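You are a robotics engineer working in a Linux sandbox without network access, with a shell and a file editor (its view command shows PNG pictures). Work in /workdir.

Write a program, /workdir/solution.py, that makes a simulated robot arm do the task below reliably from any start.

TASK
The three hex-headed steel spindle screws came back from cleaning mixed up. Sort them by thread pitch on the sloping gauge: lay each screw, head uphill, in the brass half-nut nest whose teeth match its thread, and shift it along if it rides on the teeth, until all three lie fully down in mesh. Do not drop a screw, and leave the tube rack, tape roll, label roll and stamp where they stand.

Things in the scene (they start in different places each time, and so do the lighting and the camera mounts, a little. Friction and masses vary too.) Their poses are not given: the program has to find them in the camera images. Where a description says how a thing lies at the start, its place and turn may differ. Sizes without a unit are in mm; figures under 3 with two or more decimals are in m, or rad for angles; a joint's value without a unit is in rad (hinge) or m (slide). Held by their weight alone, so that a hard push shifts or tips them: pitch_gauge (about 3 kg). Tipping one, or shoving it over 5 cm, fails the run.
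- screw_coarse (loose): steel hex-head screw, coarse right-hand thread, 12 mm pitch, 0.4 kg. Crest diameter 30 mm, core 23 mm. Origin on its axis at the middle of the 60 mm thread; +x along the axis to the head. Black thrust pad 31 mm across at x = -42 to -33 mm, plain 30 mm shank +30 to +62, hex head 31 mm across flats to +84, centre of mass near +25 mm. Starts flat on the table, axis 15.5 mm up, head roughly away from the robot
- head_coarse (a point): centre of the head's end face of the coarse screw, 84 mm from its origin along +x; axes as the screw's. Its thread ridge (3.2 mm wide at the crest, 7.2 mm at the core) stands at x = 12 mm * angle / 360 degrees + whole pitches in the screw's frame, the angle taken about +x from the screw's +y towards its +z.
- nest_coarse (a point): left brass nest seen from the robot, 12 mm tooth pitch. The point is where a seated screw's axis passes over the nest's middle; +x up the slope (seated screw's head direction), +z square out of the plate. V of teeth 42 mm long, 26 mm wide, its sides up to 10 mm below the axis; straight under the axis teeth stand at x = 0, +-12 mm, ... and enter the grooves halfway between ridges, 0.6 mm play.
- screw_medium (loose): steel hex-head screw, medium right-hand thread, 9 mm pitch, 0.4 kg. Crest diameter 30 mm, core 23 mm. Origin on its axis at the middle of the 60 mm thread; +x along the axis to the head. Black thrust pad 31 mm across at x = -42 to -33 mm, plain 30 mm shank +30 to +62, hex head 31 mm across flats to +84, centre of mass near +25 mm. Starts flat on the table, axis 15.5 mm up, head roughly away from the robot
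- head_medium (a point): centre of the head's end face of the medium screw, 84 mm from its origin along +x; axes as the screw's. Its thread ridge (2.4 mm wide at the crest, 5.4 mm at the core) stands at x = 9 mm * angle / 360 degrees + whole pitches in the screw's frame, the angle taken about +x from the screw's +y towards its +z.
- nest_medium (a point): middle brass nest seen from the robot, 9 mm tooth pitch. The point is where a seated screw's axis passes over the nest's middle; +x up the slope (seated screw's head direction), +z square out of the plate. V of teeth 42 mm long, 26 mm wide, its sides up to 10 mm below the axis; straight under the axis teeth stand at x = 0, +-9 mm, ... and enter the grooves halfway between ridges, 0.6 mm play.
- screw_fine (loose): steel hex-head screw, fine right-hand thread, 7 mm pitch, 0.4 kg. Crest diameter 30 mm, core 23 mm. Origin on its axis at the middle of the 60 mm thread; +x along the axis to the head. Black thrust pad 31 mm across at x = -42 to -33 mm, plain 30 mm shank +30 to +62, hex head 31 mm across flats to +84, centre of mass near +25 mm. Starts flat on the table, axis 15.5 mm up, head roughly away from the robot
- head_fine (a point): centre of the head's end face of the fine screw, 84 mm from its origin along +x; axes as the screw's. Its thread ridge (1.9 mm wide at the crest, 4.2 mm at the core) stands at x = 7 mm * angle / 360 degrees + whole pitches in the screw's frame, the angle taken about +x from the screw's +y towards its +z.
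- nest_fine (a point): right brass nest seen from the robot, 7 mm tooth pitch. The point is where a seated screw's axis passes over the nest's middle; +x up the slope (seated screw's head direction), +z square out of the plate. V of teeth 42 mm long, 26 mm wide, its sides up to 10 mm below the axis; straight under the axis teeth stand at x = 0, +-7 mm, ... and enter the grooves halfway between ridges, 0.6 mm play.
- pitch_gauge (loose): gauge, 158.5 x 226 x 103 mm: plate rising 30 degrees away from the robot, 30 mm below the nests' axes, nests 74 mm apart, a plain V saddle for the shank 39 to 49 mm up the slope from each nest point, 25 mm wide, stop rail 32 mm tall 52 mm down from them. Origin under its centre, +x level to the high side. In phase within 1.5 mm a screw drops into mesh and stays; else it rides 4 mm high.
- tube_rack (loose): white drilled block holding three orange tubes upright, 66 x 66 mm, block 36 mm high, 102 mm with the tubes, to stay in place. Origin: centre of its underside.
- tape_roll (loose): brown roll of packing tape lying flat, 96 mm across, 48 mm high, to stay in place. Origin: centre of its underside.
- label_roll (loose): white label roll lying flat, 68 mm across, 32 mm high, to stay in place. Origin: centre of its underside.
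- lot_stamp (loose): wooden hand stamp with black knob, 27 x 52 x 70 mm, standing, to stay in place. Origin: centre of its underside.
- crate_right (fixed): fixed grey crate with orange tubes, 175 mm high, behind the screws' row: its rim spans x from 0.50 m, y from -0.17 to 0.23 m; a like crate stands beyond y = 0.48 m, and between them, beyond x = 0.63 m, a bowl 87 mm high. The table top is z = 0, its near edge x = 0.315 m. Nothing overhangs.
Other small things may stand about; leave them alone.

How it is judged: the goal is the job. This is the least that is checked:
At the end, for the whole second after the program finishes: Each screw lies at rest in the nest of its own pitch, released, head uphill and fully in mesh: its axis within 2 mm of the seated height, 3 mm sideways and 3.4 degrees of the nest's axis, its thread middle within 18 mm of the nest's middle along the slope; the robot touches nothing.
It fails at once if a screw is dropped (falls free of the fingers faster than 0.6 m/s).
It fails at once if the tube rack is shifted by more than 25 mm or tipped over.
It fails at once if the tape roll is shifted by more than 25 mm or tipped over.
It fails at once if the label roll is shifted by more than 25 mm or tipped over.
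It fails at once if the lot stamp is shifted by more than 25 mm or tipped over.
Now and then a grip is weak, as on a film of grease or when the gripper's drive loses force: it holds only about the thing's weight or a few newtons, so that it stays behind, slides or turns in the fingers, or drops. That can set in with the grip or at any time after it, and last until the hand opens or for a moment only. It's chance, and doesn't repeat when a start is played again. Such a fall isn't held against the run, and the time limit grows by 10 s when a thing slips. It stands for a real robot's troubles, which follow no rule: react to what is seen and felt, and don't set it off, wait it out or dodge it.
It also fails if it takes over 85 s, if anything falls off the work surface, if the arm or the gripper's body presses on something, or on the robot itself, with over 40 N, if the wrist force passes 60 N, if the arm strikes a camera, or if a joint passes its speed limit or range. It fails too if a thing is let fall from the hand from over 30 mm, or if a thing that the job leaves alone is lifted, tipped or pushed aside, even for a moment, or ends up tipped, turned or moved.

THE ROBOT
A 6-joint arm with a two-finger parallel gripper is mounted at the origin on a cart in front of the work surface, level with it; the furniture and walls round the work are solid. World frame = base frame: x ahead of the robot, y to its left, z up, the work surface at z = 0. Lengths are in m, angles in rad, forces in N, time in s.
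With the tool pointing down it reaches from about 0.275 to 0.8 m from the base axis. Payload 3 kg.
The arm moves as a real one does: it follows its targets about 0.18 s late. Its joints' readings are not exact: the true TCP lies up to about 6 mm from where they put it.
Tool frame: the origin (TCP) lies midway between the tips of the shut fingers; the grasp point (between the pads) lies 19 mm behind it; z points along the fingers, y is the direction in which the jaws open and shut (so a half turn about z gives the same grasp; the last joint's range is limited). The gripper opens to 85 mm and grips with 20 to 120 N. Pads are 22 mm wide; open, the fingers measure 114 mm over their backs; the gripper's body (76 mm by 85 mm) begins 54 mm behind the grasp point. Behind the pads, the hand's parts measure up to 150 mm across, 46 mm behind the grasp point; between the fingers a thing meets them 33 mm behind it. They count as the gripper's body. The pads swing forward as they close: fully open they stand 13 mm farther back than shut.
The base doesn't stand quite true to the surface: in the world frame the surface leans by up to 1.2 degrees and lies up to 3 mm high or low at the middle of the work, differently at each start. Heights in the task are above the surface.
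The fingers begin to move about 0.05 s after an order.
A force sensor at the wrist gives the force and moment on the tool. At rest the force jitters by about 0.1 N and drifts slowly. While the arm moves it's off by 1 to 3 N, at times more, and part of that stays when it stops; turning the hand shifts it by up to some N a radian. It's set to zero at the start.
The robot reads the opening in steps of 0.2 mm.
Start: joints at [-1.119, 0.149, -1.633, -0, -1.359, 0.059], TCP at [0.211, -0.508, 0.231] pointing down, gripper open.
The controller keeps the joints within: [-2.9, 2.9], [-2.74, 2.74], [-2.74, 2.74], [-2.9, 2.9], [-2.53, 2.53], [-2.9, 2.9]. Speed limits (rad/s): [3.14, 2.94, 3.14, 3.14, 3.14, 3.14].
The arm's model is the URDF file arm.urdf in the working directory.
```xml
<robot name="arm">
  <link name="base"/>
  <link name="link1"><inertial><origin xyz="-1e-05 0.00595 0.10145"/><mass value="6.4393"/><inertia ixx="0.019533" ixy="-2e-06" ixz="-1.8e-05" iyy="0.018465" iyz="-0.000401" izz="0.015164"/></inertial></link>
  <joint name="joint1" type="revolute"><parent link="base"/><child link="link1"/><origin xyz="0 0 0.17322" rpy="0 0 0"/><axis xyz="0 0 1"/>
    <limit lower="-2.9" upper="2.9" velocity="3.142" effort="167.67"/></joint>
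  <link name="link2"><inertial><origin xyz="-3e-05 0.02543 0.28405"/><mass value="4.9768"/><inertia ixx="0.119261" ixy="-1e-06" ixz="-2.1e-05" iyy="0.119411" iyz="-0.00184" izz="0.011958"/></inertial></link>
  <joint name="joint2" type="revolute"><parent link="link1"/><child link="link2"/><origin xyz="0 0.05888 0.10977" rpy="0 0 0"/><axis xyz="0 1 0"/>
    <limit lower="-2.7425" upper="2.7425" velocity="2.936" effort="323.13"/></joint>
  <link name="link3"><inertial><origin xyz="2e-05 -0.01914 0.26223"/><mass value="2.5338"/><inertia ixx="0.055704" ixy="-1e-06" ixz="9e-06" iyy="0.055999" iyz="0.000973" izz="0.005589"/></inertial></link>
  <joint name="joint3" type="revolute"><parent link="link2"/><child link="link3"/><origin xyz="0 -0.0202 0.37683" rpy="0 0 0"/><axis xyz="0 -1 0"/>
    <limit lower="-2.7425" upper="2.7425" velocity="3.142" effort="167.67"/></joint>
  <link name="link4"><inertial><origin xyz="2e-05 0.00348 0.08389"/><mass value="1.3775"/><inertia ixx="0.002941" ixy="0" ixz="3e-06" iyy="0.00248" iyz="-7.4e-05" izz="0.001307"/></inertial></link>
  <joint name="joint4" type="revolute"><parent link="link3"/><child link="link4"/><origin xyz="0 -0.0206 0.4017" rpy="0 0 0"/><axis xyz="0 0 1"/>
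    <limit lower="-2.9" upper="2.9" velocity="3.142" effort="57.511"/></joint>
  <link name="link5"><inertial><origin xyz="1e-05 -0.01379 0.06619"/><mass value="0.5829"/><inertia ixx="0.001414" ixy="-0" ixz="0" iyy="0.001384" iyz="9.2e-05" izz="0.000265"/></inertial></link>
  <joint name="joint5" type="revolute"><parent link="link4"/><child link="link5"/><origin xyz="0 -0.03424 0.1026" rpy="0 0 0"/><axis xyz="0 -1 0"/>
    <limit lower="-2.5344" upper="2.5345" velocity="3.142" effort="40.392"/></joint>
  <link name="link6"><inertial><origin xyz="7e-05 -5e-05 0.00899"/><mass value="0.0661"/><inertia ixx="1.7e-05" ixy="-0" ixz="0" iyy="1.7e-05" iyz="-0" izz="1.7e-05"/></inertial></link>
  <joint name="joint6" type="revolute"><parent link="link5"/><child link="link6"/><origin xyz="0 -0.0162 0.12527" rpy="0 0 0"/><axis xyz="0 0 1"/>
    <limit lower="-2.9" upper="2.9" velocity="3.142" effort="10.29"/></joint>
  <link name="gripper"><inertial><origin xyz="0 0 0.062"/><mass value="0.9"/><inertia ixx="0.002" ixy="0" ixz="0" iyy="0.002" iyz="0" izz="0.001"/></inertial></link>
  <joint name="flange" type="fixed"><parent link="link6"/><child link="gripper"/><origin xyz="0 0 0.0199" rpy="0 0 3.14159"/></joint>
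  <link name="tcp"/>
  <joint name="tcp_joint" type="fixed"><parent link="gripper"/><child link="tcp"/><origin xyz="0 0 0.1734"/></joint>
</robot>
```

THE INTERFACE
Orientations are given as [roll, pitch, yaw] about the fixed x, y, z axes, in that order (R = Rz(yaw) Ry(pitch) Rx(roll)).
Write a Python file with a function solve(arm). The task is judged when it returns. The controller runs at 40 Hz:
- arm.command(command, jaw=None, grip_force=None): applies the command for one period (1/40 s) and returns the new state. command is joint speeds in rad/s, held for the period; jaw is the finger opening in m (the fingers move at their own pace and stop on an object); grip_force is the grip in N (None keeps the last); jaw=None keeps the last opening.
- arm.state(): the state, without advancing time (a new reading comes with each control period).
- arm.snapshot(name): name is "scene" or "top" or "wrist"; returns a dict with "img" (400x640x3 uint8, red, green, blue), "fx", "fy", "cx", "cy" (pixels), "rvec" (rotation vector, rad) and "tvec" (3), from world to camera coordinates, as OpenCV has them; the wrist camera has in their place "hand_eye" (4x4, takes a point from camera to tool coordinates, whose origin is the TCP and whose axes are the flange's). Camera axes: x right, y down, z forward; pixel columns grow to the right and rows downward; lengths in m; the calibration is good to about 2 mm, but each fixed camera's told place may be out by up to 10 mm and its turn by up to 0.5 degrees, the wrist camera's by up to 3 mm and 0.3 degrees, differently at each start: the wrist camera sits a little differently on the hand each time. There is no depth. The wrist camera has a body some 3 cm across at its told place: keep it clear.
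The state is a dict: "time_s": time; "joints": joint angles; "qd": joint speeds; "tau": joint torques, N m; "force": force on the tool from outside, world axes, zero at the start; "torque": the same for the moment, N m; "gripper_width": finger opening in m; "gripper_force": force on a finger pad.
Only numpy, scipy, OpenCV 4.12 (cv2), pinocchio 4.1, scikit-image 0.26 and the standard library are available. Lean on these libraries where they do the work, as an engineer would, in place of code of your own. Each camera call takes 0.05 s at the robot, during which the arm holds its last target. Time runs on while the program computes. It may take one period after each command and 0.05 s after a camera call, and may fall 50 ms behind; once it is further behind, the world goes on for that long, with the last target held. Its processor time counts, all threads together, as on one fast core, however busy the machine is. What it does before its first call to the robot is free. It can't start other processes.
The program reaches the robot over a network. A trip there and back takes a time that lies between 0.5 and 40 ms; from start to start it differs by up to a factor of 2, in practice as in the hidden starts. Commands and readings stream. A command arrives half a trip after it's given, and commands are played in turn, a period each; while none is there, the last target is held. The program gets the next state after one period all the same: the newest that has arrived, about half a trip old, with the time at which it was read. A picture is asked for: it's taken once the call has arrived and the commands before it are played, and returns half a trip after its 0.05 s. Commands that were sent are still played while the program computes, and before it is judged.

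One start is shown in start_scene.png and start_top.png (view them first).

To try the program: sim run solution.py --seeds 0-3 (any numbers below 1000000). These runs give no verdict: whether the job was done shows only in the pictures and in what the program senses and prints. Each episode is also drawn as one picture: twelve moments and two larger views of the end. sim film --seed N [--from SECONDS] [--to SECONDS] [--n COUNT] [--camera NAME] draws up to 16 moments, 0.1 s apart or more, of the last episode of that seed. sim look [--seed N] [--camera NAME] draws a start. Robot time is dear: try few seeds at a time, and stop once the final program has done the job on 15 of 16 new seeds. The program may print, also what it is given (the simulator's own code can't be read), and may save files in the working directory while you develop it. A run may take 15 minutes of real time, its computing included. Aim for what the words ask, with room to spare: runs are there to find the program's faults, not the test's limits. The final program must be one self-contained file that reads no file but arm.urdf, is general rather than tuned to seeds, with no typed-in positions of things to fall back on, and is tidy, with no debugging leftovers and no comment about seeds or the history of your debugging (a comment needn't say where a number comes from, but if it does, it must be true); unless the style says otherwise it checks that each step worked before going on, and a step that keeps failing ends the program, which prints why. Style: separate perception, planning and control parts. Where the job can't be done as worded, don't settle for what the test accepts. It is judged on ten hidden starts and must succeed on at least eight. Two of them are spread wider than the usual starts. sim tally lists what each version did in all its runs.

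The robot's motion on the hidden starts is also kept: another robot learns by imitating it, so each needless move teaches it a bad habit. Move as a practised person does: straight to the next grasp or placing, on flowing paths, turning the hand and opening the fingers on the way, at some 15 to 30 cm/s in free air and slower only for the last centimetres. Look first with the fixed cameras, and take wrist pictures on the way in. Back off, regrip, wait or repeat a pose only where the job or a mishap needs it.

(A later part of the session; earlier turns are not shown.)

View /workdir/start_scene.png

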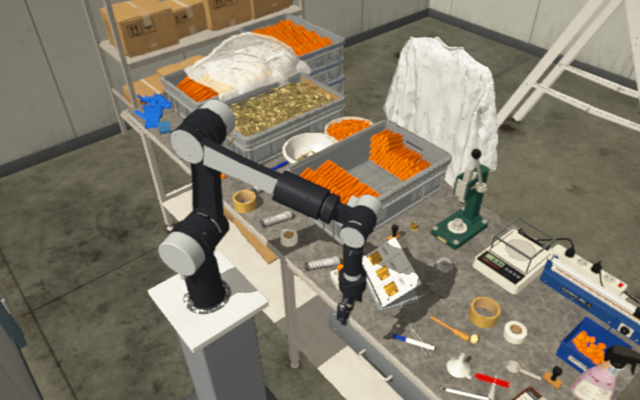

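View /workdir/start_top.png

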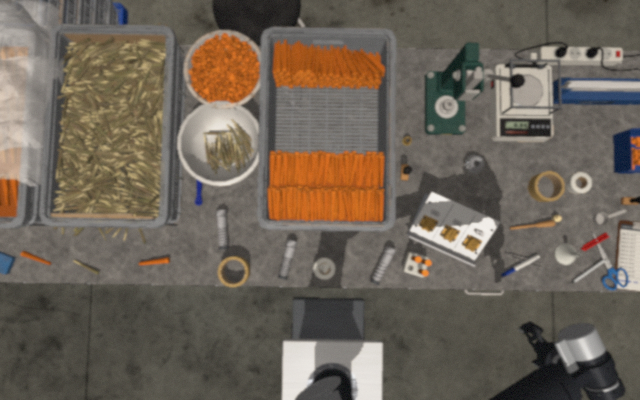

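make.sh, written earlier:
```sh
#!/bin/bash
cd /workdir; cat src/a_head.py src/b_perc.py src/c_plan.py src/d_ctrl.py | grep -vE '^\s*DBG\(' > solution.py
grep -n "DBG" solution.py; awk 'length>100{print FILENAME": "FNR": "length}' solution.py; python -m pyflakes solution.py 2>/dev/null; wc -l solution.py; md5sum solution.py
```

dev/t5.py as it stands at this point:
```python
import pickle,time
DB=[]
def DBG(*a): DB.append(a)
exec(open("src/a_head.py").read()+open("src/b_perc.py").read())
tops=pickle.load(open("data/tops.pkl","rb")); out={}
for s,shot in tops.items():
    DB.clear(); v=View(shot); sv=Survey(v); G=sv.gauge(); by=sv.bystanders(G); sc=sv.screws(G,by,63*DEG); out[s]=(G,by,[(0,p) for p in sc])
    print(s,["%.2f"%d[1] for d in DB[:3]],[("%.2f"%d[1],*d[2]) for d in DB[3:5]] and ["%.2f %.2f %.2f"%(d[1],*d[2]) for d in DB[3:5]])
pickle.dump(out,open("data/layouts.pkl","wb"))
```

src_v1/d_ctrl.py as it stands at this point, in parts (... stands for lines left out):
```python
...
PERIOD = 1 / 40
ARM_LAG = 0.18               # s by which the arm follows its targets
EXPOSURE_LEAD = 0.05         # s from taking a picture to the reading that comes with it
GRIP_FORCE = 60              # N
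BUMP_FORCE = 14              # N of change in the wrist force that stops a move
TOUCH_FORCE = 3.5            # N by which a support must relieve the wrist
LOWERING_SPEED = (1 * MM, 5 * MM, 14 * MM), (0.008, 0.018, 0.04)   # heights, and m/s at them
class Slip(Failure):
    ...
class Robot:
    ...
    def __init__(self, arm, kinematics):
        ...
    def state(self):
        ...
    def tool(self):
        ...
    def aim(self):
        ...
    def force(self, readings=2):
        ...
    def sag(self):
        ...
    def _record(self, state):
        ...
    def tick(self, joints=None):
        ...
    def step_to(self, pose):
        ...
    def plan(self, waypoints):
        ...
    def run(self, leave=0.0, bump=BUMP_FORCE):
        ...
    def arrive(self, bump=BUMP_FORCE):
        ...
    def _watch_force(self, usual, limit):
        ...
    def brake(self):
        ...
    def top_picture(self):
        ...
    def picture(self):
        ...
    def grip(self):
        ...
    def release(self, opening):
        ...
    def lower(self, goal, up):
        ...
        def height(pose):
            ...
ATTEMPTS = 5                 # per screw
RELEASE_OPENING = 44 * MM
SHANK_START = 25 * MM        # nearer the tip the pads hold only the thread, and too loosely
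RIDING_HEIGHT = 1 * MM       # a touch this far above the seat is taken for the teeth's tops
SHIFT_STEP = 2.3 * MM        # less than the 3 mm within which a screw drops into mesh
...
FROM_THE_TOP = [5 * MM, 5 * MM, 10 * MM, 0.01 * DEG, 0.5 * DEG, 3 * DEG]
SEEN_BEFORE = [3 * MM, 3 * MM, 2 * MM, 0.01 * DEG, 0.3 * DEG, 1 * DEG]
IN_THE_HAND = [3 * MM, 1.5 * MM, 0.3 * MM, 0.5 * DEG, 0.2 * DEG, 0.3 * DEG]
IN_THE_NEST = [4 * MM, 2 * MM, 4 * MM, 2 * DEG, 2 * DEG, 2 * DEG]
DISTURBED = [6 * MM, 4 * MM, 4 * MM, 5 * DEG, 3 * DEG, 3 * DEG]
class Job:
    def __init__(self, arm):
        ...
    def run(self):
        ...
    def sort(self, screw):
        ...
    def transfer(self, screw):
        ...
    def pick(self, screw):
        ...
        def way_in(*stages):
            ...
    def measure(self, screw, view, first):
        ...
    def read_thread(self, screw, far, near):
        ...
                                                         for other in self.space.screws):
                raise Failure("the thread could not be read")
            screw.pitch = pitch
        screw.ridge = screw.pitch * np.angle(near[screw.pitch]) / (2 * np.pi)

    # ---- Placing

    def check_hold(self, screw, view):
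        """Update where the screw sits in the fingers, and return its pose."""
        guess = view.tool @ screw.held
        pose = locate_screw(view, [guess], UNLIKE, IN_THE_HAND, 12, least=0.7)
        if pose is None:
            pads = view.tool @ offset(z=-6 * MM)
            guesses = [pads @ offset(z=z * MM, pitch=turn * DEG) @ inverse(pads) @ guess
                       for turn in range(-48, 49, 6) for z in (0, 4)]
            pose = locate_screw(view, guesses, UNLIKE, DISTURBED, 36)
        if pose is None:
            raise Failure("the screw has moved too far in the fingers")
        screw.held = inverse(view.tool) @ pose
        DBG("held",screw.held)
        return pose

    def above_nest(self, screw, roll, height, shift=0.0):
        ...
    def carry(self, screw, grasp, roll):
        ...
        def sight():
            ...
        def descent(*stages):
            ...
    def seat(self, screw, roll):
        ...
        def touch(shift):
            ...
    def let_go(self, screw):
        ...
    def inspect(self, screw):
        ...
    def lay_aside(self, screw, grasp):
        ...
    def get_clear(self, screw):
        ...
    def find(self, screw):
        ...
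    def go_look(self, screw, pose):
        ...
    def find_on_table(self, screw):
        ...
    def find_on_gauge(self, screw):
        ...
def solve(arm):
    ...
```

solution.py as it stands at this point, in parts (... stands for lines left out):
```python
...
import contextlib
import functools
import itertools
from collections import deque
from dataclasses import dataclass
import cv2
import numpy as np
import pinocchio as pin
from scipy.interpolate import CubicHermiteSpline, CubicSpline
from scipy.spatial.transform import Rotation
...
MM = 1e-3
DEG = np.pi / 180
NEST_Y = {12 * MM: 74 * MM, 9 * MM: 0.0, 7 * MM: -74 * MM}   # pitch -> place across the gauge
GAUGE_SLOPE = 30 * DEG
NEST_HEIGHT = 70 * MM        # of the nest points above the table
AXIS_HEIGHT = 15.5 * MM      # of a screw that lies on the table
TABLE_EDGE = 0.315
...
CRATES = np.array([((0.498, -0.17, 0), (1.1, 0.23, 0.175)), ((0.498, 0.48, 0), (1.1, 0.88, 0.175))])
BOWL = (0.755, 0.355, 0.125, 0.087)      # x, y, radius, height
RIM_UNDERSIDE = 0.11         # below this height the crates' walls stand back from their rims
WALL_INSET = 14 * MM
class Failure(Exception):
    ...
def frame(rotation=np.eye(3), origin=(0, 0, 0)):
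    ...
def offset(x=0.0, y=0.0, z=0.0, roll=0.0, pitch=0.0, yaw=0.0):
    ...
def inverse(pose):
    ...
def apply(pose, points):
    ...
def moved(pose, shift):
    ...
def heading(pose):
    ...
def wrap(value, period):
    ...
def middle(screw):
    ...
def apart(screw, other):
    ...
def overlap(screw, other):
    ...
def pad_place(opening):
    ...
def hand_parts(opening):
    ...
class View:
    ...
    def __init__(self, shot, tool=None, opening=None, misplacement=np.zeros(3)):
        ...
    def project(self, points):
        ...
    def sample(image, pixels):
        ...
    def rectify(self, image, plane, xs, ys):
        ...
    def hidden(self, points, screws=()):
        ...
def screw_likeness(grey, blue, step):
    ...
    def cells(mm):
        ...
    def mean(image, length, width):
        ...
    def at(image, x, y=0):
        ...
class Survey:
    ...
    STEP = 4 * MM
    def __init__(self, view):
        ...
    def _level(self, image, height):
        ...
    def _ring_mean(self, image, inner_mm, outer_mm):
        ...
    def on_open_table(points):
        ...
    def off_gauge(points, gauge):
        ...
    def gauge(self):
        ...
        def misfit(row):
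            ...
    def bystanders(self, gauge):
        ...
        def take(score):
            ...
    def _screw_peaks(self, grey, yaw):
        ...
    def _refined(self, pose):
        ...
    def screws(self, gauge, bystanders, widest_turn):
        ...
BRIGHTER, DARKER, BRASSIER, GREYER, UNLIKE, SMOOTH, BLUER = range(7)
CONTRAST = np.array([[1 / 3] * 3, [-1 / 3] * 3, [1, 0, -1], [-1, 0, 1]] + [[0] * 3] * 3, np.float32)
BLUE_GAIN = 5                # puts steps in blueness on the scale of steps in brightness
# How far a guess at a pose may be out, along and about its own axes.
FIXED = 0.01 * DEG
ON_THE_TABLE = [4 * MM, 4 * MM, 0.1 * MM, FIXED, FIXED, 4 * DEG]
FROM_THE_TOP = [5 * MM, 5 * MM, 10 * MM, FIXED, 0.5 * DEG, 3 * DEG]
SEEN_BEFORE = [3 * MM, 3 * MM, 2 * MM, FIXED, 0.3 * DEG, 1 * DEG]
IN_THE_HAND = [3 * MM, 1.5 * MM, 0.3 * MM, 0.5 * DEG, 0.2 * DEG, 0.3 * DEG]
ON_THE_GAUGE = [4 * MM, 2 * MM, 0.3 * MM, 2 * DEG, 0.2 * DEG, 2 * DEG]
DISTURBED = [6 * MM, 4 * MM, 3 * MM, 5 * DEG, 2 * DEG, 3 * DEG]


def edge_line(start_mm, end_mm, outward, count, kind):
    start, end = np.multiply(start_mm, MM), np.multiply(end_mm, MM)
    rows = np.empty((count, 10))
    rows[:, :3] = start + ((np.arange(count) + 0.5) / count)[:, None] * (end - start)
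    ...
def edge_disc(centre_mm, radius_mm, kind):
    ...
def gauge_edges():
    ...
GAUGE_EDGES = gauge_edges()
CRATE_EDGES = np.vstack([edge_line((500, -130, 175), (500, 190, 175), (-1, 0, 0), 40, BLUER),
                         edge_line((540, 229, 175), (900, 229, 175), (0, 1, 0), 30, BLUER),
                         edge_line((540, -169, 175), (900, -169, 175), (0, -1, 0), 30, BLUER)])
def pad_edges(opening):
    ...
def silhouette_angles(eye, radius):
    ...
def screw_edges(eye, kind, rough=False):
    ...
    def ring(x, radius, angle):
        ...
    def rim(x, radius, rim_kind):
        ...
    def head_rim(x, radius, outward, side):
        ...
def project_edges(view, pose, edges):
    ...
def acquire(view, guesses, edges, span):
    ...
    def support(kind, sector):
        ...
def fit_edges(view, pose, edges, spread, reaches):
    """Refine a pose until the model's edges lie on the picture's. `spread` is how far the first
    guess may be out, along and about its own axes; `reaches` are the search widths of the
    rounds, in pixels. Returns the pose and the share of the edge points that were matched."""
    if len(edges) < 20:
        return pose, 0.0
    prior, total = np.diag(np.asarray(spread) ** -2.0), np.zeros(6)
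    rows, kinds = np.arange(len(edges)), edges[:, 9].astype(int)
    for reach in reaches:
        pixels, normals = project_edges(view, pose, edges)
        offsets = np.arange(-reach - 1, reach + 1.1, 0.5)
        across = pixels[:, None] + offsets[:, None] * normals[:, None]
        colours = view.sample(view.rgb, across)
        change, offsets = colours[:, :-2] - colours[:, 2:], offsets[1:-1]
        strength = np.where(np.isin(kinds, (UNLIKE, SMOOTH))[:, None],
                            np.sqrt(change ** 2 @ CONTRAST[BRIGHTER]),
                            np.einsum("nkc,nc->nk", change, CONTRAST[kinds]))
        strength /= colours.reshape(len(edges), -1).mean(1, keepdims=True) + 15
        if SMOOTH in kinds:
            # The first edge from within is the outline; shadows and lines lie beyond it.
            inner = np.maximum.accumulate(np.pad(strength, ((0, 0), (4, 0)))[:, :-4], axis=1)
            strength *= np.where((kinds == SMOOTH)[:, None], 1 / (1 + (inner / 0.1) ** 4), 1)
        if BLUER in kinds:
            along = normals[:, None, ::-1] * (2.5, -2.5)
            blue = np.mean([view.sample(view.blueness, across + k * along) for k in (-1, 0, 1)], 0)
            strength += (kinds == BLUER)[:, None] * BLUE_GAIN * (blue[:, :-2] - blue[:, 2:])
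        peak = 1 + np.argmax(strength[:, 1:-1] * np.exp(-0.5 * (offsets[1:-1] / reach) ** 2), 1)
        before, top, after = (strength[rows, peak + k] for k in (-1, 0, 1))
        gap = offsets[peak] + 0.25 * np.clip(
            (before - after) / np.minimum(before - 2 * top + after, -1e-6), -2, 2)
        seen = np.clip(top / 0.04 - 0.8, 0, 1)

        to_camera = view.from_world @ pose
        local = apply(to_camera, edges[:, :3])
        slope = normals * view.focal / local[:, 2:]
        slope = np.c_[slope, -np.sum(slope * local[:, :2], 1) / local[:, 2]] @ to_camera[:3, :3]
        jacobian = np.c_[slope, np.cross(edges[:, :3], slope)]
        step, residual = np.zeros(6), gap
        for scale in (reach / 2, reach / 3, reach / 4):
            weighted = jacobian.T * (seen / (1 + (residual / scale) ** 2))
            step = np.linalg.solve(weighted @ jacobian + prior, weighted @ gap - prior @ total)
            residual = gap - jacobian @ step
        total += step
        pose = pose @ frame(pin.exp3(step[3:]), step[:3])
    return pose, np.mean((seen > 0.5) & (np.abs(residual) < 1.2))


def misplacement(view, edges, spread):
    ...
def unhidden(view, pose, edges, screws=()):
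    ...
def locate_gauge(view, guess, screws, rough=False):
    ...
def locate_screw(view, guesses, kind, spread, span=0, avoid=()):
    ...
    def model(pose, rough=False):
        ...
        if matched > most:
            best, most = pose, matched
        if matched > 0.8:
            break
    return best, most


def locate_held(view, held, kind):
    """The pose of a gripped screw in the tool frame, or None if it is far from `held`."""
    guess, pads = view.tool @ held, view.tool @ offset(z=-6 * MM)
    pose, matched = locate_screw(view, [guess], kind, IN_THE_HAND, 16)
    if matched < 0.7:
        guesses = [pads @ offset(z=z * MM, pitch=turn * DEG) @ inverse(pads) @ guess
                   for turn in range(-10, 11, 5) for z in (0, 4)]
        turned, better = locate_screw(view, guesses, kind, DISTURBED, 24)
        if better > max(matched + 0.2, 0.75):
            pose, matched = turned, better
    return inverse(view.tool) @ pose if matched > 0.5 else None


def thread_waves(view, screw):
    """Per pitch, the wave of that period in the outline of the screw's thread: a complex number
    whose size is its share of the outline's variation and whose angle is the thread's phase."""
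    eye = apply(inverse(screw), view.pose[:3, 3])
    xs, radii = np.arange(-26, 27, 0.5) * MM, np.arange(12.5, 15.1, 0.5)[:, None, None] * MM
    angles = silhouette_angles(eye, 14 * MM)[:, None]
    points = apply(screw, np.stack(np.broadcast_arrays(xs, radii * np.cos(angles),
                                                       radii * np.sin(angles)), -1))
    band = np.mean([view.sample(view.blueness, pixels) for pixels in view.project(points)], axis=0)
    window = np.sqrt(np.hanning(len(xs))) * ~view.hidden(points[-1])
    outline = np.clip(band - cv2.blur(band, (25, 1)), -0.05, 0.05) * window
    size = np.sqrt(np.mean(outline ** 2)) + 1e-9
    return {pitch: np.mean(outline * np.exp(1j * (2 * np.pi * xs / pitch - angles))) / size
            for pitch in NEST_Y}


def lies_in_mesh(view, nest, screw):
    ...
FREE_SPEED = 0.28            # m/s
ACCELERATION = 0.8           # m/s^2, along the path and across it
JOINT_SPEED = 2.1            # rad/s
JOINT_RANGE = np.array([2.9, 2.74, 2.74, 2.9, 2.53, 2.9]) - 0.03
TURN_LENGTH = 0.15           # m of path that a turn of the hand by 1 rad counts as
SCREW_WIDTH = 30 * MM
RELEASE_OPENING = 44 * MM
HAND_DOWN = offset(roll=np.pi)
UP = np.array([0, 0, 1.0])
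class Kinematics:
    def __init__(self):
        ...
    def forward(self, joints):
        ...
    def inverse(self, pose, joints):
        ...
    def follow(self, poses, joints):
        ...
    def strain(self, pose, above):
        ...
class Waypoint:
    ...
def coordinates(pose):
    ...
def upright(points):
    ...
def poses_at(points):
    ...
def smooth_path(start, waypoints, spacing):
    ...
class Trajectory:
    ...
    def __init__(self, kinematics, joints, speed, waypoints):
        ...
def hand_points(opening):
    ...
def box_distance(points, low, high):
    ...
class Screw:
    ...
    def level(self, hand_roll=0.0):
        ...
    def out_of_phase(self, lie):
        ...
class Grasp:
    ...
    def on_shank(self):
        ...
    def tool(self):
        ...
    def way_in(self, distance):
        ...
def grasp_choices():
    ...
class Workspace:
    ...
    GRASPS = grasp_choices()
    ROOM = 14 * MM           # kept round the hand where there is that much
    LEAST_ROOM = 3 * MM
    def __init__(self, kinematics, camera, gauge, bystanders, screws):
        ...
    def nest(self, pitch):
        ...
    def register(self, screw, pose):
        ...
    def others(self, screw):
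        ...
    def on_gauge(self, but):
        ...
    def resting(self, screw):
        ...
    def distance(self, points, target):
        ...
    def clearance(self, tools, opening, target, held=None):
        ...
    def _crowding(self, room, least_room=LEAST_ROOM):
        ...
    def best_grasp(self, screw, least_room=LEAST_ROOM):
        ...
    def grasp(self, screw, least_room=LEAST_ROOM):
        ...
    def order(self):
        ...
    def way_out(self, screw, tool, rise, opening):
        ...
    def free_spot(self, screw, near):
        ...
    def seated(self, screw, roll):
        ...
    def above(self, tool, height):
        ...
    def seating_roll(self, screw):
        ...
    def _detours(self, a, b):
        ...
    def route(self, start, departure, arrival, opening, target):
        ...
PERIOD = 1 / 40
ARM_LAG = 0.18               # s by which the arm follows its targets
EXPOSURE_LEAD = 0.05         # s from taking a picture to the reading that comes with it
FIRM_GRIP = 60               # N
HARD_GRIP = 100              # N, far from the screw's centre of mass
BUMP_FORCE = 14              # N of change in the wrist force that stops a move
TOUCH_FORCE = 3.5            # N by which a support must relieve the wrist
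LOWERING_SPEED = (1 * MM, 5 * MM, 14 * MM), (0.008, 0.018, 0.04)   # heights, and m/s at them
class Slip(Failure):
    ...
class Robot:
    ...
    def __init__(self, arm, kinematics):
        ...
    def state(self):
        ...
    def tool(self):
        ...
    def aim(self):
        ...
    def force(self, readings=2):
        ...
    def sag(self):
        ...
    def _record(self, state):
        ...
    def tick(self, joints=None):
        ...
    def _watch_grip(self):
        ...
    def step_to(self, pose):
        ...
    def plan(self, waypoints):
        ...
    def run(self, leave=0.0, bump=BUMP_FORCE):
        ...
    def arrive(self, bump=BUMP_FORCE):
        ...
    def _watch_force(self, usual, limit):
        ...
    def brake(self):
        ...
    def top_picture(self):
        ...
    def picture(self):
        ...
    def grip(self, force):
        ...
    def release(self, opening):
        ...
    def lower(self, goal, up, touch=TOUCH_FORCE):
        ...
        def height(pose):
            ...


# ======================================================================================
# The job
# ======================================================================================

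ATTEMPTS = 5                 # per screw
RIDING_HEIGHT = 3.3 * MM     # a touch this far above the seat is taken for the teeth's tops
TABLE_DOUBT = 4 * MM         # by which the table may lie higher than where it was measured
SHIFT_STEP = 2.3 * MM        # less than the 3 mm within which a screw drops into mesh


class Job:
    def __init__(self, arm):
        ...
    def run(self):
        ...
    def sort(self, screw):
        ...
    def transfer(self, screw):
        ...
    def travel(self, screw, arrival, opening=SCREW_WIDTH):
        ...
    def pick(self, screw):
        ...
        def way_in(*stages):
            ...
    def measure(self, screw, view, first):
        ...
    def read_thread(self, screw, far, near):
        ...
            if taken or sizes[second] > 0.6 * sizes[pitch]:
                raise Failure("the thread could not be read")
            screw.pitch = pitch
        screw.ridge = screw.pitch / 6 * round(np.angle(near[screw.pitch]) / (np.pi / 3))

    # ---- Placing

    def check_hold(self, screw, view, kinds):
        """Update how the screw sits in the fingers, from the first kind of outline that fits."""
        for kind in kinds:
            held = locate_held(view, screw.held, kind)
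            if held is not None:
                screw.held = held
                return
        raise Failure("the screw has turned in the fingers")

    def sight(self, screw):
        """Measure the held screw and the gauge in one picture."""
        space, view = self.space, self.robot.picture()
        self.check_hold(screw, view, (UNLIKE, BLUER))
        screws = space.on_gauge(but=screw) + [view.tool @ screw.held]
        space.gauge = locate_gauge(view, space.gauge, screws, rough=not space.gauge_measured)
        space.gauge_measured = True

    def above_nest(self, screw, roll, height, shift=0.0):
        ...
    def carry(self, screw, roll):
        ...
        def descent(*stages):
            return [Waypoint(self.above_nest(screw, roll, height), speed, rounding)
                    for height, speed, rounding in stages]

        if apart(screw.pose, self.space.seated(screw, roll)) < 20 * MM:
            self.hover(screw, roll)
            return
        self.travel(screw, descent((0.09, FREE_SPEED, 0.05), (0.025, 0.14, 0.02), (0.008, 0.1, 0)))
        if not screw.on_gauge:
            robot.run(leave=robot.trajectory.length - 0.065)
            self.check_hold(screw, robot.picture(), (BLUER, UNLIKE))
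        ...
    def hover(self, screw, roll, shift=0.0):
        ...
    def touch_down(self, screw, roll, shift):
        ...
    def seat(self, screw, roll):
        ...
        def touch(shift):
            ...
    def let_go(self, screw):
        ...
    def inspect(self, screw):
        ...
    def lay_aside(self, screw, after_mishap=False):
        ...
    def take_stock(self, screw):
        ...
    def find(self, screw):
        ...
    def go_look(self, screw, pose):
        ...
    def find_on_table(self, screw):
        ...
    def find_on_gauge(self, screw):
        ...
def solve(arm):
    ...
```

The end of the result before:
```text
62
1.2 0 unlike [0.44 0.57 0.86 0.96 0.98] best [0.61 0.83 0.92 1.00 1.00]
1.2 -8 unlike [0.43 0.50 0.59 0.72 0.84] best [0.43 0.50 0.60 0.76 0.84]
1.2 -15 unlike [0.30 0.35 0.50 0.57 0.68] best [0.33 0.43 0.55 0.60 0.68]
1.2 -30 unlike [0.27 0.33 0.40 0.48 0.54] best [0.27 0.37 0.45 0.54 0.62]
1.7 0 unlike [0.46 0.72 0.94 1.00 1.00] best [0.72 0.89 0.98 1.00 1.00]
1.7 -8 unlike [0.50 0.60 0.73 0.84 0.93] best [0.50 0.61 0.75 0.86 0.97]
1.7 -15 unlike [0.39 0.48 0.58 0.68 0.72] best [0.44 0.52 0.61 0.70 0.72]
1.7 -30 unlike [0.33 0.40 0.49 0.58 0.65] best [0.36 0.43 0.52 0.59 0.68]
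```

```bash
cd /workdir; python - <<'E'
exec(open('dev/ed.py').read())
s=open('src/b_perc.py').read()
s=between(s,"def locate_held(","def thread_waves",'''def locate_held(view, held):
    """The pose of a gripped screw in the tool frame, or None if it has turned out of `held`."""
    for kind in (UNLIKE, BLUER):
        pose, matched = locate_screw(view, [view.tool @ held], kind, IN_THE_HAND, 24)
        if matched > 0.68:
            return inverse(view.tool) @ pose
    return None


''')
s=sub(s,"    return pose, np.mean((seen > 0.5) & (np.abs(residual) < 1.2))","    tolerance = np.maximum(1.2, 0.62 * MM * view.focal[0] / local[:, 2])\n    return pose, np.mean((seen > 0.5) & (np.abs(residual) < tolerance))")
s=sub(s,"DISTURBED = [","FALLEN = [")
open('src/b_perc.py','w').write(s)
s=open('src/d_ctrl.py').read()
s=between(s,"    def check_hold(self","    def sight(",'''    def check_hold(self, screw, view):
        """Update how the screw sits in the fingers."""
        held = locate_held(view, screw.held)
        if held is None:
            raise Failure("the screw has turned in the fingers")
        screw.held = held
        DBG("held",screw.held)

''')
s=sub(s,"view, (UNLIKE, BLUER))","view)"); s=sub(s,"robot.picture(), (BLUER, UNLIKE))","robot.picture())")
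s=sub(s,"DISTURBED","FALLEN"); s=sub(s,"RIDING_HEIGHT = 3.3","RIDING_HEIGHT = 3.8")
open('src/d_ctrl.py','w').write(s)
E
dev/make.sh; sed -n '575,1560p' solution.py
```

```text
solution.py: 551: 101
solution.py: 601: 102
solution.py: 661: 101
solution.py: 746: 102
solution.py: 831: 103
solution.py: 1038: 102
1564 solution.py
10635374b91fc2b0bfddf1f2b21c6e0a  solution.py
            return inverse(view.tool) @ pose
    return None


def thread_waves(view, screw):
    """Per pitch, the wave of that period in the outline of the screw's thread: a complex number
    whose size is its share of the outline's variation and whose angle is the thread's phase."""
    eye = apply(inverse(screw), view.pose[:3, 3])
    xs, radii = np.arange(-26, 27, 0.5) * MM, np.arange(12.5, 15.1, 0.5)[:, None, None] * MM
    angles = silhouette_angles(eye, 14 * MM)[:, None]
    points = apply(screw, np.stack(np.broadcast_arrays(xs, radii * np.cos(angles),
                                                       radii * np.sin(angles)), -1))
    band = np.mean([view.sample(view.blueness, pixels) for pixels in view.project(points)], axis=0)
    window = np.sqrt(np.hanning(len(xs))) * ~view.hidden(points[-1])
    outline = np.clip(band - cv2.blur(band, (25, 1)), -0.05, 0.05) * window
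    size = np.sqrt(np.mean(outline ** 2)) + 1e-9
    return {pitch: np.mean(outline * np.exp(1j * (2 * np.pi * xs / pitch - angles))) / size
            for pitch in NEST_Y}


def lies_in_mesh(view, nest, screw):
    """Whether a screw lies square in a nest with its grooves over the teeth, going by where its
    head is or else by where its ridges are seen. At rest it leans downhill against the teeth."""
    lie = inverse(nest) @ screw.pose
    wave = thread_waves(view, nest)[screw.pitch]
    ridges_out = screw.pitch * wrap(np.angle(wave) / (2 * np.pi) + 0.25, 1)
    square = np.all(np.abs(lie[:3, 3]) < (9 * MM, 2.5 * MM, 2.5 * MM)) and lie[0, 0] > np.cos(3 * DEG)
    return square and (-1.4 * MM < screw.out_of_phase(lie) < 0.8 * MM
                       or abs(wave) > 0.2 and -1.6 * MM < ridges_out < 0)


# ======================================================================================
# Planning
# ======================================================================================

FREE_SPEED = 0.28            # m/s
ACCELERATION = 0.8           # m/s^2, along the path and across it
JOINT_SPEED = 2.1            # rad/s
JOINT_RANGE = np.array([2.9, 2.74, 2.74, 2.9, 2.53, 2.9]) - 0.03
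TURN_LENGTH = 0.15           # m of path that a turn of the hand by 1 rad counts as
SCREW_WIDTH = 30 * MM
RELEASE_OPENING = 44 * MM
HAND_DOWN = offset(roll=np.pi)
UP = np.array([0, 0, 1.0])


class Kinematics:
    def __init__(self):
        self.model = pin.buildModelFromUrdf("arm.urdf")
        self.data = self.model.createData()
        self.tcp = self.model.getFrameId("tcp")

    def forward(self, joints):
        pin.framesForwardKinematics(self.model, self.data, joints)
        return self.data.oMf[self.tcp].homogeneous

    def inverse(self, pose, joints):
        """The joint angles for a tool pose that lie nearest to the given ones."""
        for _ in range(60):
            now = self.forward(joints)
            error = np.concatenate([pose[:3, 3] - now[:3, 3],
                                    pin.log3(pose[:3, :3] @ now[:3, :3].T)])
            if error @ error < 1e-9:
                return joints
            jacobian = pin.computeFrameJacobian(self.model, self.data, joints, self.tcp,
                                                pin.LOCAL_WORLD_ALIGNED)
            step = np.linalg.solve(jacobian.T @ jacobian + 1e-6 * np.eye(6), jacobian.T @ error)
            joints = joints + step * min(1, 0.3 / np.abs(step).max())
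        raise Failure(f"the arm cannot reach {np.round(pose[:3, 3], 3)}")

    def follow(self, poses, joints):
        """The joint angles along closely spaced poses, starting from the given ones."""
        path = [self.inverse(poses[0], joints)]
        for pose in poses[1:]:
            path.append(self.inverse(pose, 2 * path[-1] - path[max(len(path) - 2, 0)]))
        if np.any(np.abs(path) > JOINT_RANGE):
            raise Failure("the way leads out of a joint's range")
        return np.array(path)

    def strain(self, pose, above):
        """The cost of coming down to a tool pose by way of the pose `above`: none if the wrist
        stays well bent, infinite if it would straighten or a joint would leave its range."""
        start = poses_at(upright(coordinates(moved(above, 0.03 * UP))[None]))[0]
        azimuth = np.arctan2(pose[1, 3], pose[0, 3])
        guess = np.array([azimuth, 0, -2, 0, -1, wrap(azimuth - heading(pose), 2 * np.pi)])
        try:
            path = self.follow(smooth_path(start, [Waypoint(above), Waypoint(pose)], 0.02)[1], guess)
        except Failure:
            return np.inf
        bend, twist = -path[:, 4].max(), np.abs(path[:, 3]).max()
        if bend < 0.1:
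            return np.inf
        return (max(0.3 - bend, 0) / 0.08) ** 2 + (max(twist - 1.6, 0) / 0.3) ** 2


@dataclass
class Waypoint:
    pose: np.ndarray
    speed: float = FREE_SPEED    # on the way to it
    rounding: float = 0.08       # how far before and after it the path may leave the corner


def coordinates(pose):
    """Place and angles of the tool as six numbers in which straight lines make good paths."""
    angles = pin.rpy.matrixToRpy((pose @ HAND_DOWN)[:3, :3])
    azimuth = np.arctan2(pose[1, 3], pose[0, 3])
    angles[2] = azimuth + wrap(angles[2] - azimuth, 2 * np.pi)
    return np.r_[pose[:3, 3], angles * TURN_LENGTH]


def upright(points):
    """Rows of such coordinates, with the hand leaning back little enough to bend the wrist."""
    points[:, 4] = np.maximum(points[:, 4], -22 * DEG * TURN_LENGTH)
    return points


def poses_at(points):
    """The tool poses for rows of such coordinates."""
    poses = np.tile(np.eye(4), (len(points), 1, 1))
    poses[:, :3, :3] = Rotation.from_euler("xyz", points[:, 3:] / TURN_LENGTH).as_matrix()
    poses[:, :3, 3] = points[:, :3]
    return poses @ HAND_DOWN


def smooth_path(start, waypoints, spacing):
    """Distances along straight legs with rounded corners, and the pose and speed limit at each."""
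    corners = np.array([coordinates(start)] + [coordinates(w.pose) for w in waypoints])
    legs = np.diff(corners, axis=0)
    lengths = np.linalg.norm(legs, axis=1) + 1e-9
    points, speeds, t = [corners[:1]], [[waypoints[0].speed]], np.linspace(0, 1, 13)[:, None]
    for i, (here, following) in enumerate(zip(waypoints, waypoints[1:])):
        corner = corners[i + 1]
        cut_in = min(here.rounding, lengths[i] * (0.5 if i else 0.999))
        cut_out = min(here.rounding, lengths[i + 1] * 0.5)
        points.append(corner - (1 - t) ** 2 * legs[i] * cut_in / lengths[i]
                      + t ** 2 * legs[i + 1] * cut_out / lengths[i + 1])
        speeds.append(np.linspace(here.speed, following.speed, len(t)))
    points, speeds = np.vstack(points + [corners[-1:]]), np.hstack(speeds + [waypoints[-1].speed])
    covered = np.r_[0, np.cumsum(np.linalg.norm(np.diff(points, axis=0), axis=1) + 1e-9)]
    stations = np.linspace(0, covered[-1], max(12, int(covered[-1] / spacing)))
    points = np.column_stack([np.interp(stations, covered, column) for column in points.T])
    return stations, poses_at(points), np.interp(stations, covered, speeds)


class Trajectory:
    """Joint targets in time along a smooth path, from a given speed down to a halt."""

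    def __init__(self, kinematics, joints, speed, waypoints):
        start = kinematics.forward(joints)
        span = np.linalg.norm(waypoints[-1].pose[:3, 3] - start[:3, 3])
        stations, poses, limit = smooth_path(start, waypoints, np.clip(span / 30, 1 * MM, 10 * MM))
        self.length = stations[-1]
        self.joints = CubicSpline(stations, kinematics.follow(poses, joints))
        step = stations[1]
        bend = np.linalg.norm(np.gradient(np.gradient(poses[:, :3, 3], step, axis=0), step, axis=0),
                              axis=1)
        speeds = np.min([limit, np.sqrt(1.5 * ACCELERATION / (bend + 1e-6)),
                         JOINT_SPEED / (np.abs(self.joints(stations, 1)).max(1) + 1e-6)], axis=0)
        gain = 2 * ACCELERATION * stations
        squares = np.maximum(speeds ** 2, speed ** 2 - gain)
        squares[0], squares[-1] = speed ** 2, 0
        squares = np.minimum.accumulate(squares - gain) + gain
        squares = np.minimum.accumulate((squares + gain)[::-1])[::-1] - gain
        speeds = np.sqrt(np.maximum(squares, 0))
        times = np.r_[0, np.cumsum(2 * step / (speeds[1:] + speeds[:-1]))]
        self.duration, self.progress = times[-1], CubicHermiteSpline(times, stations, speeds)


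@functools.cache
def hand_points(opening):
    """Points on the outside of hand and wrist, in the tool frame, for a finger opening."""
    sections = (30, 43, 85), (39, 43, 103), (39, 43, 130), (43, 43, 160), (43, 43, 195), (52, 52, 235)
    body = [(thickness * np.cos(angle), width * np.sin(angle), -back)
            for angle in np.arange(12) * np.pi / 6 for thickness, width, back in sections]
    return np.vstack(hand_parts(opening) + [np.array(body) * MM])


def box_distance(points, low, high):
    outside = np.maximum(low - points, points - high)
    return np.linalg.norm(np.maximum(outside, 0), axis=-1) + np.minimum(outside.max(-1), 0)


@dataclass(eq=False)
class Screw:
    pose: np.ndarray         # where it lies; while it is carried, where it lay or is about to lie
    on_gauge: bool = False
    lost: bool = False       # it has to be looked for
    held: np.ndarray = None  # its pose in the tool frame while it is gripped
    pitch: float = None
    ridge: float = None      # x at which the ridge crosses the screw's +y side

    def level(self, hand_roll=0.0):
        """The roll about its axis that the held screw has when the hand has the given one."""
        up = self.held[:3, :3].T @ (0, 0, -1)
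        return hand_roll + np.arctan2(up[1], up[2])

    def out_of_phase(self, lie):
        """How far uphill of mesh the screw is, given its pose in its nest's frame. Teeth stand
        under the axis at whole pitches; grooves lie over them if the ridge passes the top there."""
        turn = np.arctan2(lie[2, 1], lie[2, 2])
        ridge_on_top = lie[0, 3] + self.ridge + self.pitch * (np.pi / 2 - turn) / (2 * np.pi)
        return wrap(ridge_on_top, self.pitch)


@dataclass
class Grasp:
    along: float             # where on the screw's axis
    lean: float              # of the hand towards the screw's tip
    roll: float              # of the hand about the screw's axis
    depth: float             # of the finger tips beyond the axis
    opening: float

    @property
    def on_shank(self):
        """Only a grip on the shank is firm and true enough to seat the screw with."""
        return 25 * MM < self.along < 50 * MM

    @functools.cached_property
    def tool(self):
        """The tool's pose in the frame of a screw whose z is square to what it lies on."""
        return (offset(x=self.along, roll=self.roll) @ offset(pitch=-self.lean) @ HAND_DOWN
                @ offset(z=self.depth))

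    def way_in(self, distance):
        """The hand comes in over the screw's tip, so the camera sees all of the thread."""
        back = offset(roll=self.roll) @ offset(pitch=-min(self.lean + 14 * DEG, 40 * DEG))
        return moved(self.tool, back[:3, 2] * distance)


def grasp_choices():
    """(cost, grasp), from the most natural one to the most awkward."""
    choices = []
    for along, lean, roll, opening in itertools.product(
            (35, 41, 30, 10, -14, 76), (3, 8, 12, 16, 20, 26, 32), range(-24, 25, 4), (46, 40)):
        tilt = np.sin(abs(roll) * DEG)
        lowest_corner = 11 * np.sin(lean * DEG) + max((opening / 2 + 7.5) * tilt - 2, 21.5 * tilt)
        depth = min(8, (13 - lowest_corner) / np.cos(lean * DEG) / np.cos(roll * DEG))
        grasp = Grasp(along * MM, lean * DEG, roll * DEG, depth * MM, opening * MM)
        if depth >= 4 and (along < 62 or opening > 42):
            place = ((along - 35) / 5) ** 2 if grasp.on_shank else 16 + abs(along - 25) / 20
            choices.append((place + ((lean - 8) / 6) ** 2 + (roll / 9) ** 2 + (46 - opening) / 4
                            + ((8 - depth) / 3) ** 2, grasp))
    return sorted(choices, key=lambda choice: choice[0])


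class Workspace:
    """Where everything is believed to be, and the grasps and routes that keep clear of it."""

    GRASPS = grasp_choices()
    ROOM = 14 * MM           # kept round the hand where there is that much
    LEAST_ROOM = 3 * MM

    def __init__(self, kinematics, camera, gauge, bystanders, screws):
        self.kinematics, self.camera = kinematics, camera
        self.gauge, self.bystanders, self.screws = gauge, bystanders, screws
        self.table = 0.0
        self.arm_error = np.zeros(3)     # from where the top camera sees a thing to where the arm does
        self.gauge_measured = False

    def nest(self, pitch):
        return self.gauge @ offset(y=NEST_Y[pitch])

    def register(self, screw, pose):
        """Take over the measured pose of a screw that the top camera had found. What that
        camera got wrong about it, it got wrong about all else that only it has seen."""
        shift = pose[:3, 3] - screw.pose[:3, 3]
        for other in self.screws:
            if other.pitch is None:
                other.pose = moved(other.pose, shift)
        if not self.gauge_measured:
            self.gauge = moved(self.gauge, shift)
        self.bystanders[:, :2] += shift[:2]
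        self.arm_error += shift
        self.table += shift[2]
        screw.pose = pose

    def others(self, screw):
        return [other.pose for other in self.screws if other is not screw]

    def on_gauge(self, but):
        return [other.pose for other in self.screws if other.on_gauge and other is not but]

    def resting(self, screw):
        """The screw's frame, rolled so that its z stands square to what it lies on."""
        up = screw.pose[:3, :3].T @ (self.gauge[:3, 2] if screw.on_gauge else (0, 0, 1))
        return screw.pose @ offset(roll=np.arctan2(-up[1], up[2]))

    def distance(self, points, target):
        """The distance of points from everything but the table and the screw being handled."""
        on_table, inset = points - (0, 0, self.table), np.array([WALL_INSET, WALL_INSET, 0])
        distances = []
        for low, high in CRATES:
            distances.append(box_distance(on_table, low + inset, high - inset))
            distances.append(box_distance(on_table, low + (0, 0, RIM_UNDERSIDE), high))
        for x, y, radius, top in (*self.bystanders, BOWL):
            beside = np.hypot(points[..., 0] - x, points[..., 1] - y) - radius
            above = on_table[..., 2] - top
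            distances.append(np.where((beside > 0) & (above > 0), np.hypot(beside, above),
                                      np.maximum(beside, above)))
        local = apply(inverse(self.gauge), points) / MM
        distances.append(box_distance(local, (-62, -113, -110), (98, 113, -30)) * MM)
        distances.append(box_distance(local, (-58, -113, -30), (-52, 113, 2)) * MM)
< truncated lines 311-679 >
...FT_STEP = 2.3 * MM        # less than the 3 mm within which a screw drops into mesh


class Job:
    def __init__(self, arm):
        kinematics = Kinematics()
        self.robot = Robot(arm, kinematics)
        survey = Survey(self.robot.top_picture())
        gauge = survey.gauge()
        bystanders = survey.bystanders(gauge)
        found = survey.screws(gauge, bystanders, 91 * DEG)
        screws = [Screw(pose) for pose in itertools.islice(found, 3)]
        if len(screws) < 3:
            raise Failure("the top camera does not show three screws")
        self.space = Workspace(kinematics, self.robot.camera, gauge, bystanders, screws)
        self.departure = []      # where the hand has to pass to get clear of where it is
        self.false_leads = []    # poses at which the wrist camera found no screw

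    def run(self):
        for screw in self.space.order():
            self.sort(screw)
        self.robot.arrive()

    def sort(self, screw):
        """Get one screw into mesh in its nest, starting afresh after a mishap."""
        for _ in range(ATTEMPTS):
            try:
                if self.robot.holding:
                    self.lay_aside(screw, after_mishap=True)
                if screw.lost:
                    self.find(screw)
                self.transfer(screw)
                print(f"{self.robot.state['time_s']:.1f} s: the screw of {screw.pitch / MM:.0f} mm "
                      "pitch lies in mesh.")
                return
            except Failure as failure:
                reason = failure
                print(f"{self.robot.state['time_s']:.1f} s: {reason}.")
                self.take_stock(screw)
        raise Failure(f"{ATTEMPTS} tries with one screw failed, the last because {reason}")

    def transfer(self, screw):
        roll = self.pick(screw)
        if roll is None:
            self.lay_aside(screw)
            roll = self.pick(screw)
        if roll is None:
            raise Failure("the hand found no grip with which to seat the screw")
        from_the_gauge = screw.on_gauge
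        self.carry(screw, roll)
        self.seat(screw, roll, by_feel=from_the_gauge)
        self.inspect(screw)

    def travel(self, screw, arrival, opening=SCREW_WIDTH):
        """Set out on a clear way to the given waypoints, lifting a gripped screw first."""
        space, start = self.space, self.robot.aim
        if self.robot.holding:
            rise = 75 * MM - np.linalg.norm(middle(start @ screw.held) - middle(screw.pose))
            self.departure = space.way_out(screw, start, rise, opening) if rise > 15 * MM else []
        self.robot.plan(space.route(start, self.departure, arrival, opening, screw))
        self.departure = []

    # ---- Picking

    def pick(self, screw):
        """Go to the screw, measuring it twice on the way in, and grip it. Returns the roll of
        the hand with which to seat it, or None if this grip is not fit for that."""
        robot, space = self.robot, self.space

        def way_in(*stages):
            return [Waypoint(space.resting(screw) @ grasp.way_in(back), speed, rounding)
                    for back, speed, rounding in stages]

        grasp = space.grasp(screw, least_room=-8 * MM)
        robot.opening = grasp.opening
        self.travel(screw, way_in((0.14, FREE_SPEED, 0.06), (0, 0.17, 0)), grasp.opening)
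        robot.run(leave=0.105)
        far = self.measure(screw, robot.picture(), first=True)

        grasp = space.grasp(screw)
        robot.opening = grasp.opening
        self.travel(screw, way_in((0.075, 0.15, 0.02), (0, 0.13, 0)), grasp.opening)
        robot.run(leave=0.058)
        near = self.measure(screw, robot.picture(), first=False)
        if not screw.on_gauge:
            self.read_thread(screw, far, near)

        robot.plan(way_in((0.03, 0.12, 0.015), (0.008, 0.07, 0.004), (0, 0.035, 0)))
        robot.arrive(bump=8)
        held = inverse(robot.tool) @ screw.pose
        robot.grip(FIRM_GRIP if grasp.on_shank else HARD_GRIP)
        screw.held = held
        if not grasp.on_shank or screw.ridge is None:
            return None
        return space.seating_roll(screw)

    def measure(self, screw, view, first):
        """Update a lying screw's pose from a wrist picture; returns the waves of its thread."""
        space = self.space
        if screw.on_gauge:
            pose, matched = locate_screw(view, [screw.pose], UNLIKE, ON_THE_GAUGE, 16 * first)
        elif first:
            guesses = [screw.pose @ offset(z=z * MM, yaw=yaw * DEG)
                       for yaw in range(-9, 10, 3) for z in (-6, 6)]
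            pose, matched = locate_screw(view, guesses, BLUER, FROM_THE_TOP, 40,
                                         space.others(screw))
        else:
            pose, matched = locate_screw(view, [screw.pose], BLUER, SEEN_BEFORE)
        if matched < (0.55 if screw.on_gauge else 0.7):
            if first and screw.pitch is None:
                self.false_leads.append(screw.pose)
            screw.lost = True
            raise Failure("the wrist camera did not find the screw")
        if screw.pitch is None:
            space.register(screw, pose)
        screw.pose = pose
        return thread_waves(view, pose)

    def read_thread(self, screw, far, near):
        """Take the pitch from the waves of both pictures, and the phase from the nearer one. It
        is one of six, depending on the flat that the head lies on."""
        if screw.pitch is None:
            sizes = {pitch: abs(far[pitch]) + 2 * abs(near[pitch]) for pitch in NEST_Y}
            _, second, pitch = sorted(sizes, key=sizes.get)
            taken = any(other.pitch == pitch for other in self.space.screws)
            if taken or sizes[second] > 0.6 * sizes[pitch]:
                raise Failure("the thread could not be read")
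            screw.pitch = pitch
        screw.ridge = screw.pitch / 6 * round(np.angle(near[screw.pitch]) / (np.pi / 3))

    # ---- Placing

    def check_hold(self, screw, view):
        """Update how the screw sits in the fingers."""
        held = locate_held(view, screw.held)
        if held is None:
            raise Failure("the screw has turned in the fingers")
        screw.held = held

    def sight(self, screw):
        """Measure the held screw and the gauge in one picture."""
        space, view = self.space, self.robot.picture()
        self.check_hold(screw, view)
        screws = space.on_gauge(but=screw) + [view.tool @ screw.held]
        space.gauge = locate_gauge(view, space.gauge, screws, rough=not space.gauge_measured)
        space.gauge_measured = True

    def above_nest(self, screw, roll, height, shift=0.0):
        """The tool's pose for a screw that is `height` above its seat and `shift` uphill of it."""
        tool = self.space.seated(screw, roll) @ inverse(screw.held)
        return self.space.above(moved(tool, shift * self.space.gauge[:3, 0]), height)

    def carry(self, screw, roll):
        """Take the screw to just above its nest. The grip is checked after lifting, and the
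        screw is sighted against the gauge twice on the way down."""
        robot = self.robot

        def descent(*stages):
            return [Waypoint(self.above_nest(screw, roll, height), speed, rounding)
                    for height, speed, rounding in stages]

        if apart(screw.pose, self.space.seated(screw, roll)) < 20 * MM:
            self.hover(screw, roll)
            return
        self.travel(screw, descent((0.09, FREE_SPEED, 0.05), (0.025, 0.14, 0.02), (0.008, 0.1, 0)))
        if not screw.on_gauge:
            robot.run(leave=robot.trajectory.length - 0.065)
            self.check_hold(screw, robot.picture())
        robot.run(leave=0.07)
        self.sight(screw)
        # From here on the nest is the nearest support, even for a weak grip.
        screw.pose, screw.on_gauge, robot.least_force = self.space.seated(screw, roll), True, 0.0
        robot.plan(descent((0.045, 0.13, 0.01), (0.025, 0.1, 0.008), (0.005, 0.05, 0)))
        robot.run(leave=0.009)
        self.sight(screw)

    def hover(self, screw, roll, shift=0.0):
        """Lift the screw off the teeth, and sight it again."""
        robot, up = self.robot, self.space.gauge[:3, 2]
        robot.plan([Waypoint(moved(robot.aim, up * 10 * MM), 0.06, 0.005),
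                    Waypoint(self.above_nest(screw, roll, 16 * MM, shift), 0.06)])
        robot.arrive()
        self.sight(screw)

    def touch_down(self, screw, roll, shift):
        """Lower the screw into its nest; returns how far above the seat it comes to rest."""
        up = self.space.gauge[:3, 2]
        astray = coordinates(self.robot.aim) - coordinates(self.above_nest(screw, roll, 0, shift))
        if max(np.linalg.norm(np.cross(up, astray[:3])), np.linalg.norm(astray[3:])) > 4.5 * MM:
            self.hover(screw, roll, shift)
        height = self.robot.lower(self.above_nest(screw, roll, 0, shift), up)
        return height

    def seat(self, screw, roll, by_feel):
        """Lower the screw in phase with the teeth. While it rides on them, sight it again and
        then shift it along. `by_feel` goes on until it lies lower in one place than in another.
        If it slips out this low, it falls into the nest."""
        def touch(shift):
            if heights:
                self.hover(screw, roll, shift)
            screw.pose = self.space.seated(screw, roll) @ offset(x=shift)
            heights.append(self.touch_down(screw, roll, shift))

        steps = round(screw.pitch / 2 / SHIFT_STEP)
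        shifts = sorted(np.arange(-steps, steps + 1) * SHIFT_STEP, key=abs)
        shifts, low_enough = (shifts, -np.inf) if by_feel else ([0.0] + shifts, RIDING_HEIGHT)
        heights = []
        with contextlib.suppress(Slip):
            for shift in shifts:
                touch(shift)
                if heights[-1] < low_enough or np.ptp(heights) > 2.5 * MM:
                    break
            if heights[-1] > min(heights):
                touch(shifts[np.argmin(heights)])
        self.let_go(screw)

    def let_go(self, screw):
        self.robot.release(RELEASE_OPENING)
        screw.held = None
        self.departure = self.space.way_out(screw, self.robot.aim, 0.105, RELEASE_OPENING)

    def inspect(self, screw):
        """Check that the screw lies in mesh, in a picture taken on the way out."""
        robot, space = self.robot, self.space
        robot.plan(self.departure)
        robot.run(leave=0.02)
        view, lie = robot.picture(), inverse(space.gauge) @ screw.pose
        space.gauge = locate_gauge(view, space.gauge, space.on_gauge(but=None))
        pose, matched = locate_screw(view, [space.gauge @ lie], UNLIKE, ON_THE_GAUGE, 24)
        if matched < 0.5:
            screw.lost = True
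            raise Failure("the screw did not stay where it was laid")
        screw.pose = pose
        if not lies_in_mesh(view, space.nest(screw.pitch), screw):
            raise Failure("the screw was not in mesh when the hand let go")

    def lay_aside(self, screw, after_mishap=False):
        """Lay a held screw on the table, to take a better grip on it. After a mishap it may
        hang tip down; it then lands on its tip and is pressed level."""
        robot, space = self.robot, self.space
        here = robot.aim @ screw.held
        if after_mishap:
            robot.least_force = 0.0
        if after_mishap and not screw.on_gauge and apart(here, screw.pose) < 60 * MM:
            spot, tool = screw.pose, screw.pose @ inverse(screw.held)
            robot.plan([Waypoint(moved(tool, 8 * MM * UP), 0.08)])
        else:
            spot = moved(space.free_spot(screw, here), TABLE_DOUBT * UP)
            tool = spot @ offset(roll=screw.level()) @ inverse(screw.held)
            above = moved(tool, 70 * MM * UP - 22 * MM * spot[:3, 0])
            self.travel(screw, [Waypoint(above, FREE_SPEED, 0.04),
                                Waypoint(moved(tool, 8 * MM * UP), 0.09)])
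            robot.run(leave=0.06)
        screw.pose, screw.on_gauge = spot, False
        robot.run(leave=0.008, bump=2 * BUMP_FORCE)
        rest = robot.lower(tool, UP, 2 * TOUCH_FORCE if after_mishap else TOUCH_FORCE)
        screw.pose = moved(spot, rest * UP)
        self.let_go(screw)

    # ---- After a mishap

    def take_stock(self, screw):
        """Stop, note what became of the screw, and note the way out of where the hand is."""
        robot = self.robot
        with contextlib.suppress(Failure):
            robot.brake()
        if robot.holding:
            return
        robot.opening = RELEASE_OPENING
        robot.brake()
        if screw.held is not None:
            fallen, screw.held = robot.tool @ screw.held, None
            if apart(fallen, screw.pose) > 40 * MM:
                screw.pose, screw.lost = fallen, True
        rise = self.space.table + 0.12 - robot.aim[2, 3]
        self.departure = [Waypoint(robot.aim @ offset(z=-rise), 0.2, 0.04)] if rise > 0.01 else []

    def find(self, screw):
        """Look for a screw that is not where it was thought to be."""
        near_gauge = not Survey.off_gauge(middle(screw.pose), self.space.gauge)
        searches = [self.find_on_table, self.find_on_gauge]
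        for search in searches[::-1] if near_gauge else searches:
            pose = search(screw)
            if pose is not None:
                screw.pose, screw.ridge, screw.lost = pose, None, False
                screw.on_gauge = search == self.find_on_gauge
                return
        raise Failure("a screw is nowhere to be seen")

    def go_look(self, screw, pose):
        self.travel(screw, [Waypoint(pose)], RELEASE_OPENING)
        self.robot.arrive()

    def find_on_table(self, screw):
        """Draw the arm back out of the top camera's way and look with that."""
        space = self.space
        azimuth = np.arctan2(*self.robot.aim[1::-1, 3])
        self.go_look(screw, offset(yaw=azimuth) @ offset(0.3, 0, 0.2, pitch=-10 * DEG) @ HAND_DOWN)
        for pose in Survey(self.robot.top_picture()).screws(space.gauge, space.bystanders, np.pi):
            pose = moved(pose, space.arm_error)
            if not any(overlap(pose, known) for known in space.others(screw) + self.false_leads):
                return pose
        return None

    def find_on_gauge(self, screw):
        space = self.space
        self.go_look(screw, space.gauge @ offset(-0.045, 0, 0.11, pitch=-5 * DEG) @ HAND_DOWN)
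        view, others = self.robot.picture(), space.on_gauge(but=screw)
        space.gauge, space.gauge_measured = locate_gauge(view, space.gauge, others, True), True
        guesses = [space.gauge @ offset(0.02, y * MM, z * MM, yaw=yaw * DEG) @ offset(x=-0.02)
                   for y in range(-111, 112, 37) for z in (-10, 2) for yaw in range(-48, 49, 6)]
        pose, matched = locate_screw(view, guesses, UNLIKE, FALLEN, 36, others)
        return pose if matched > 0.65 else None


def solve(arm):
```

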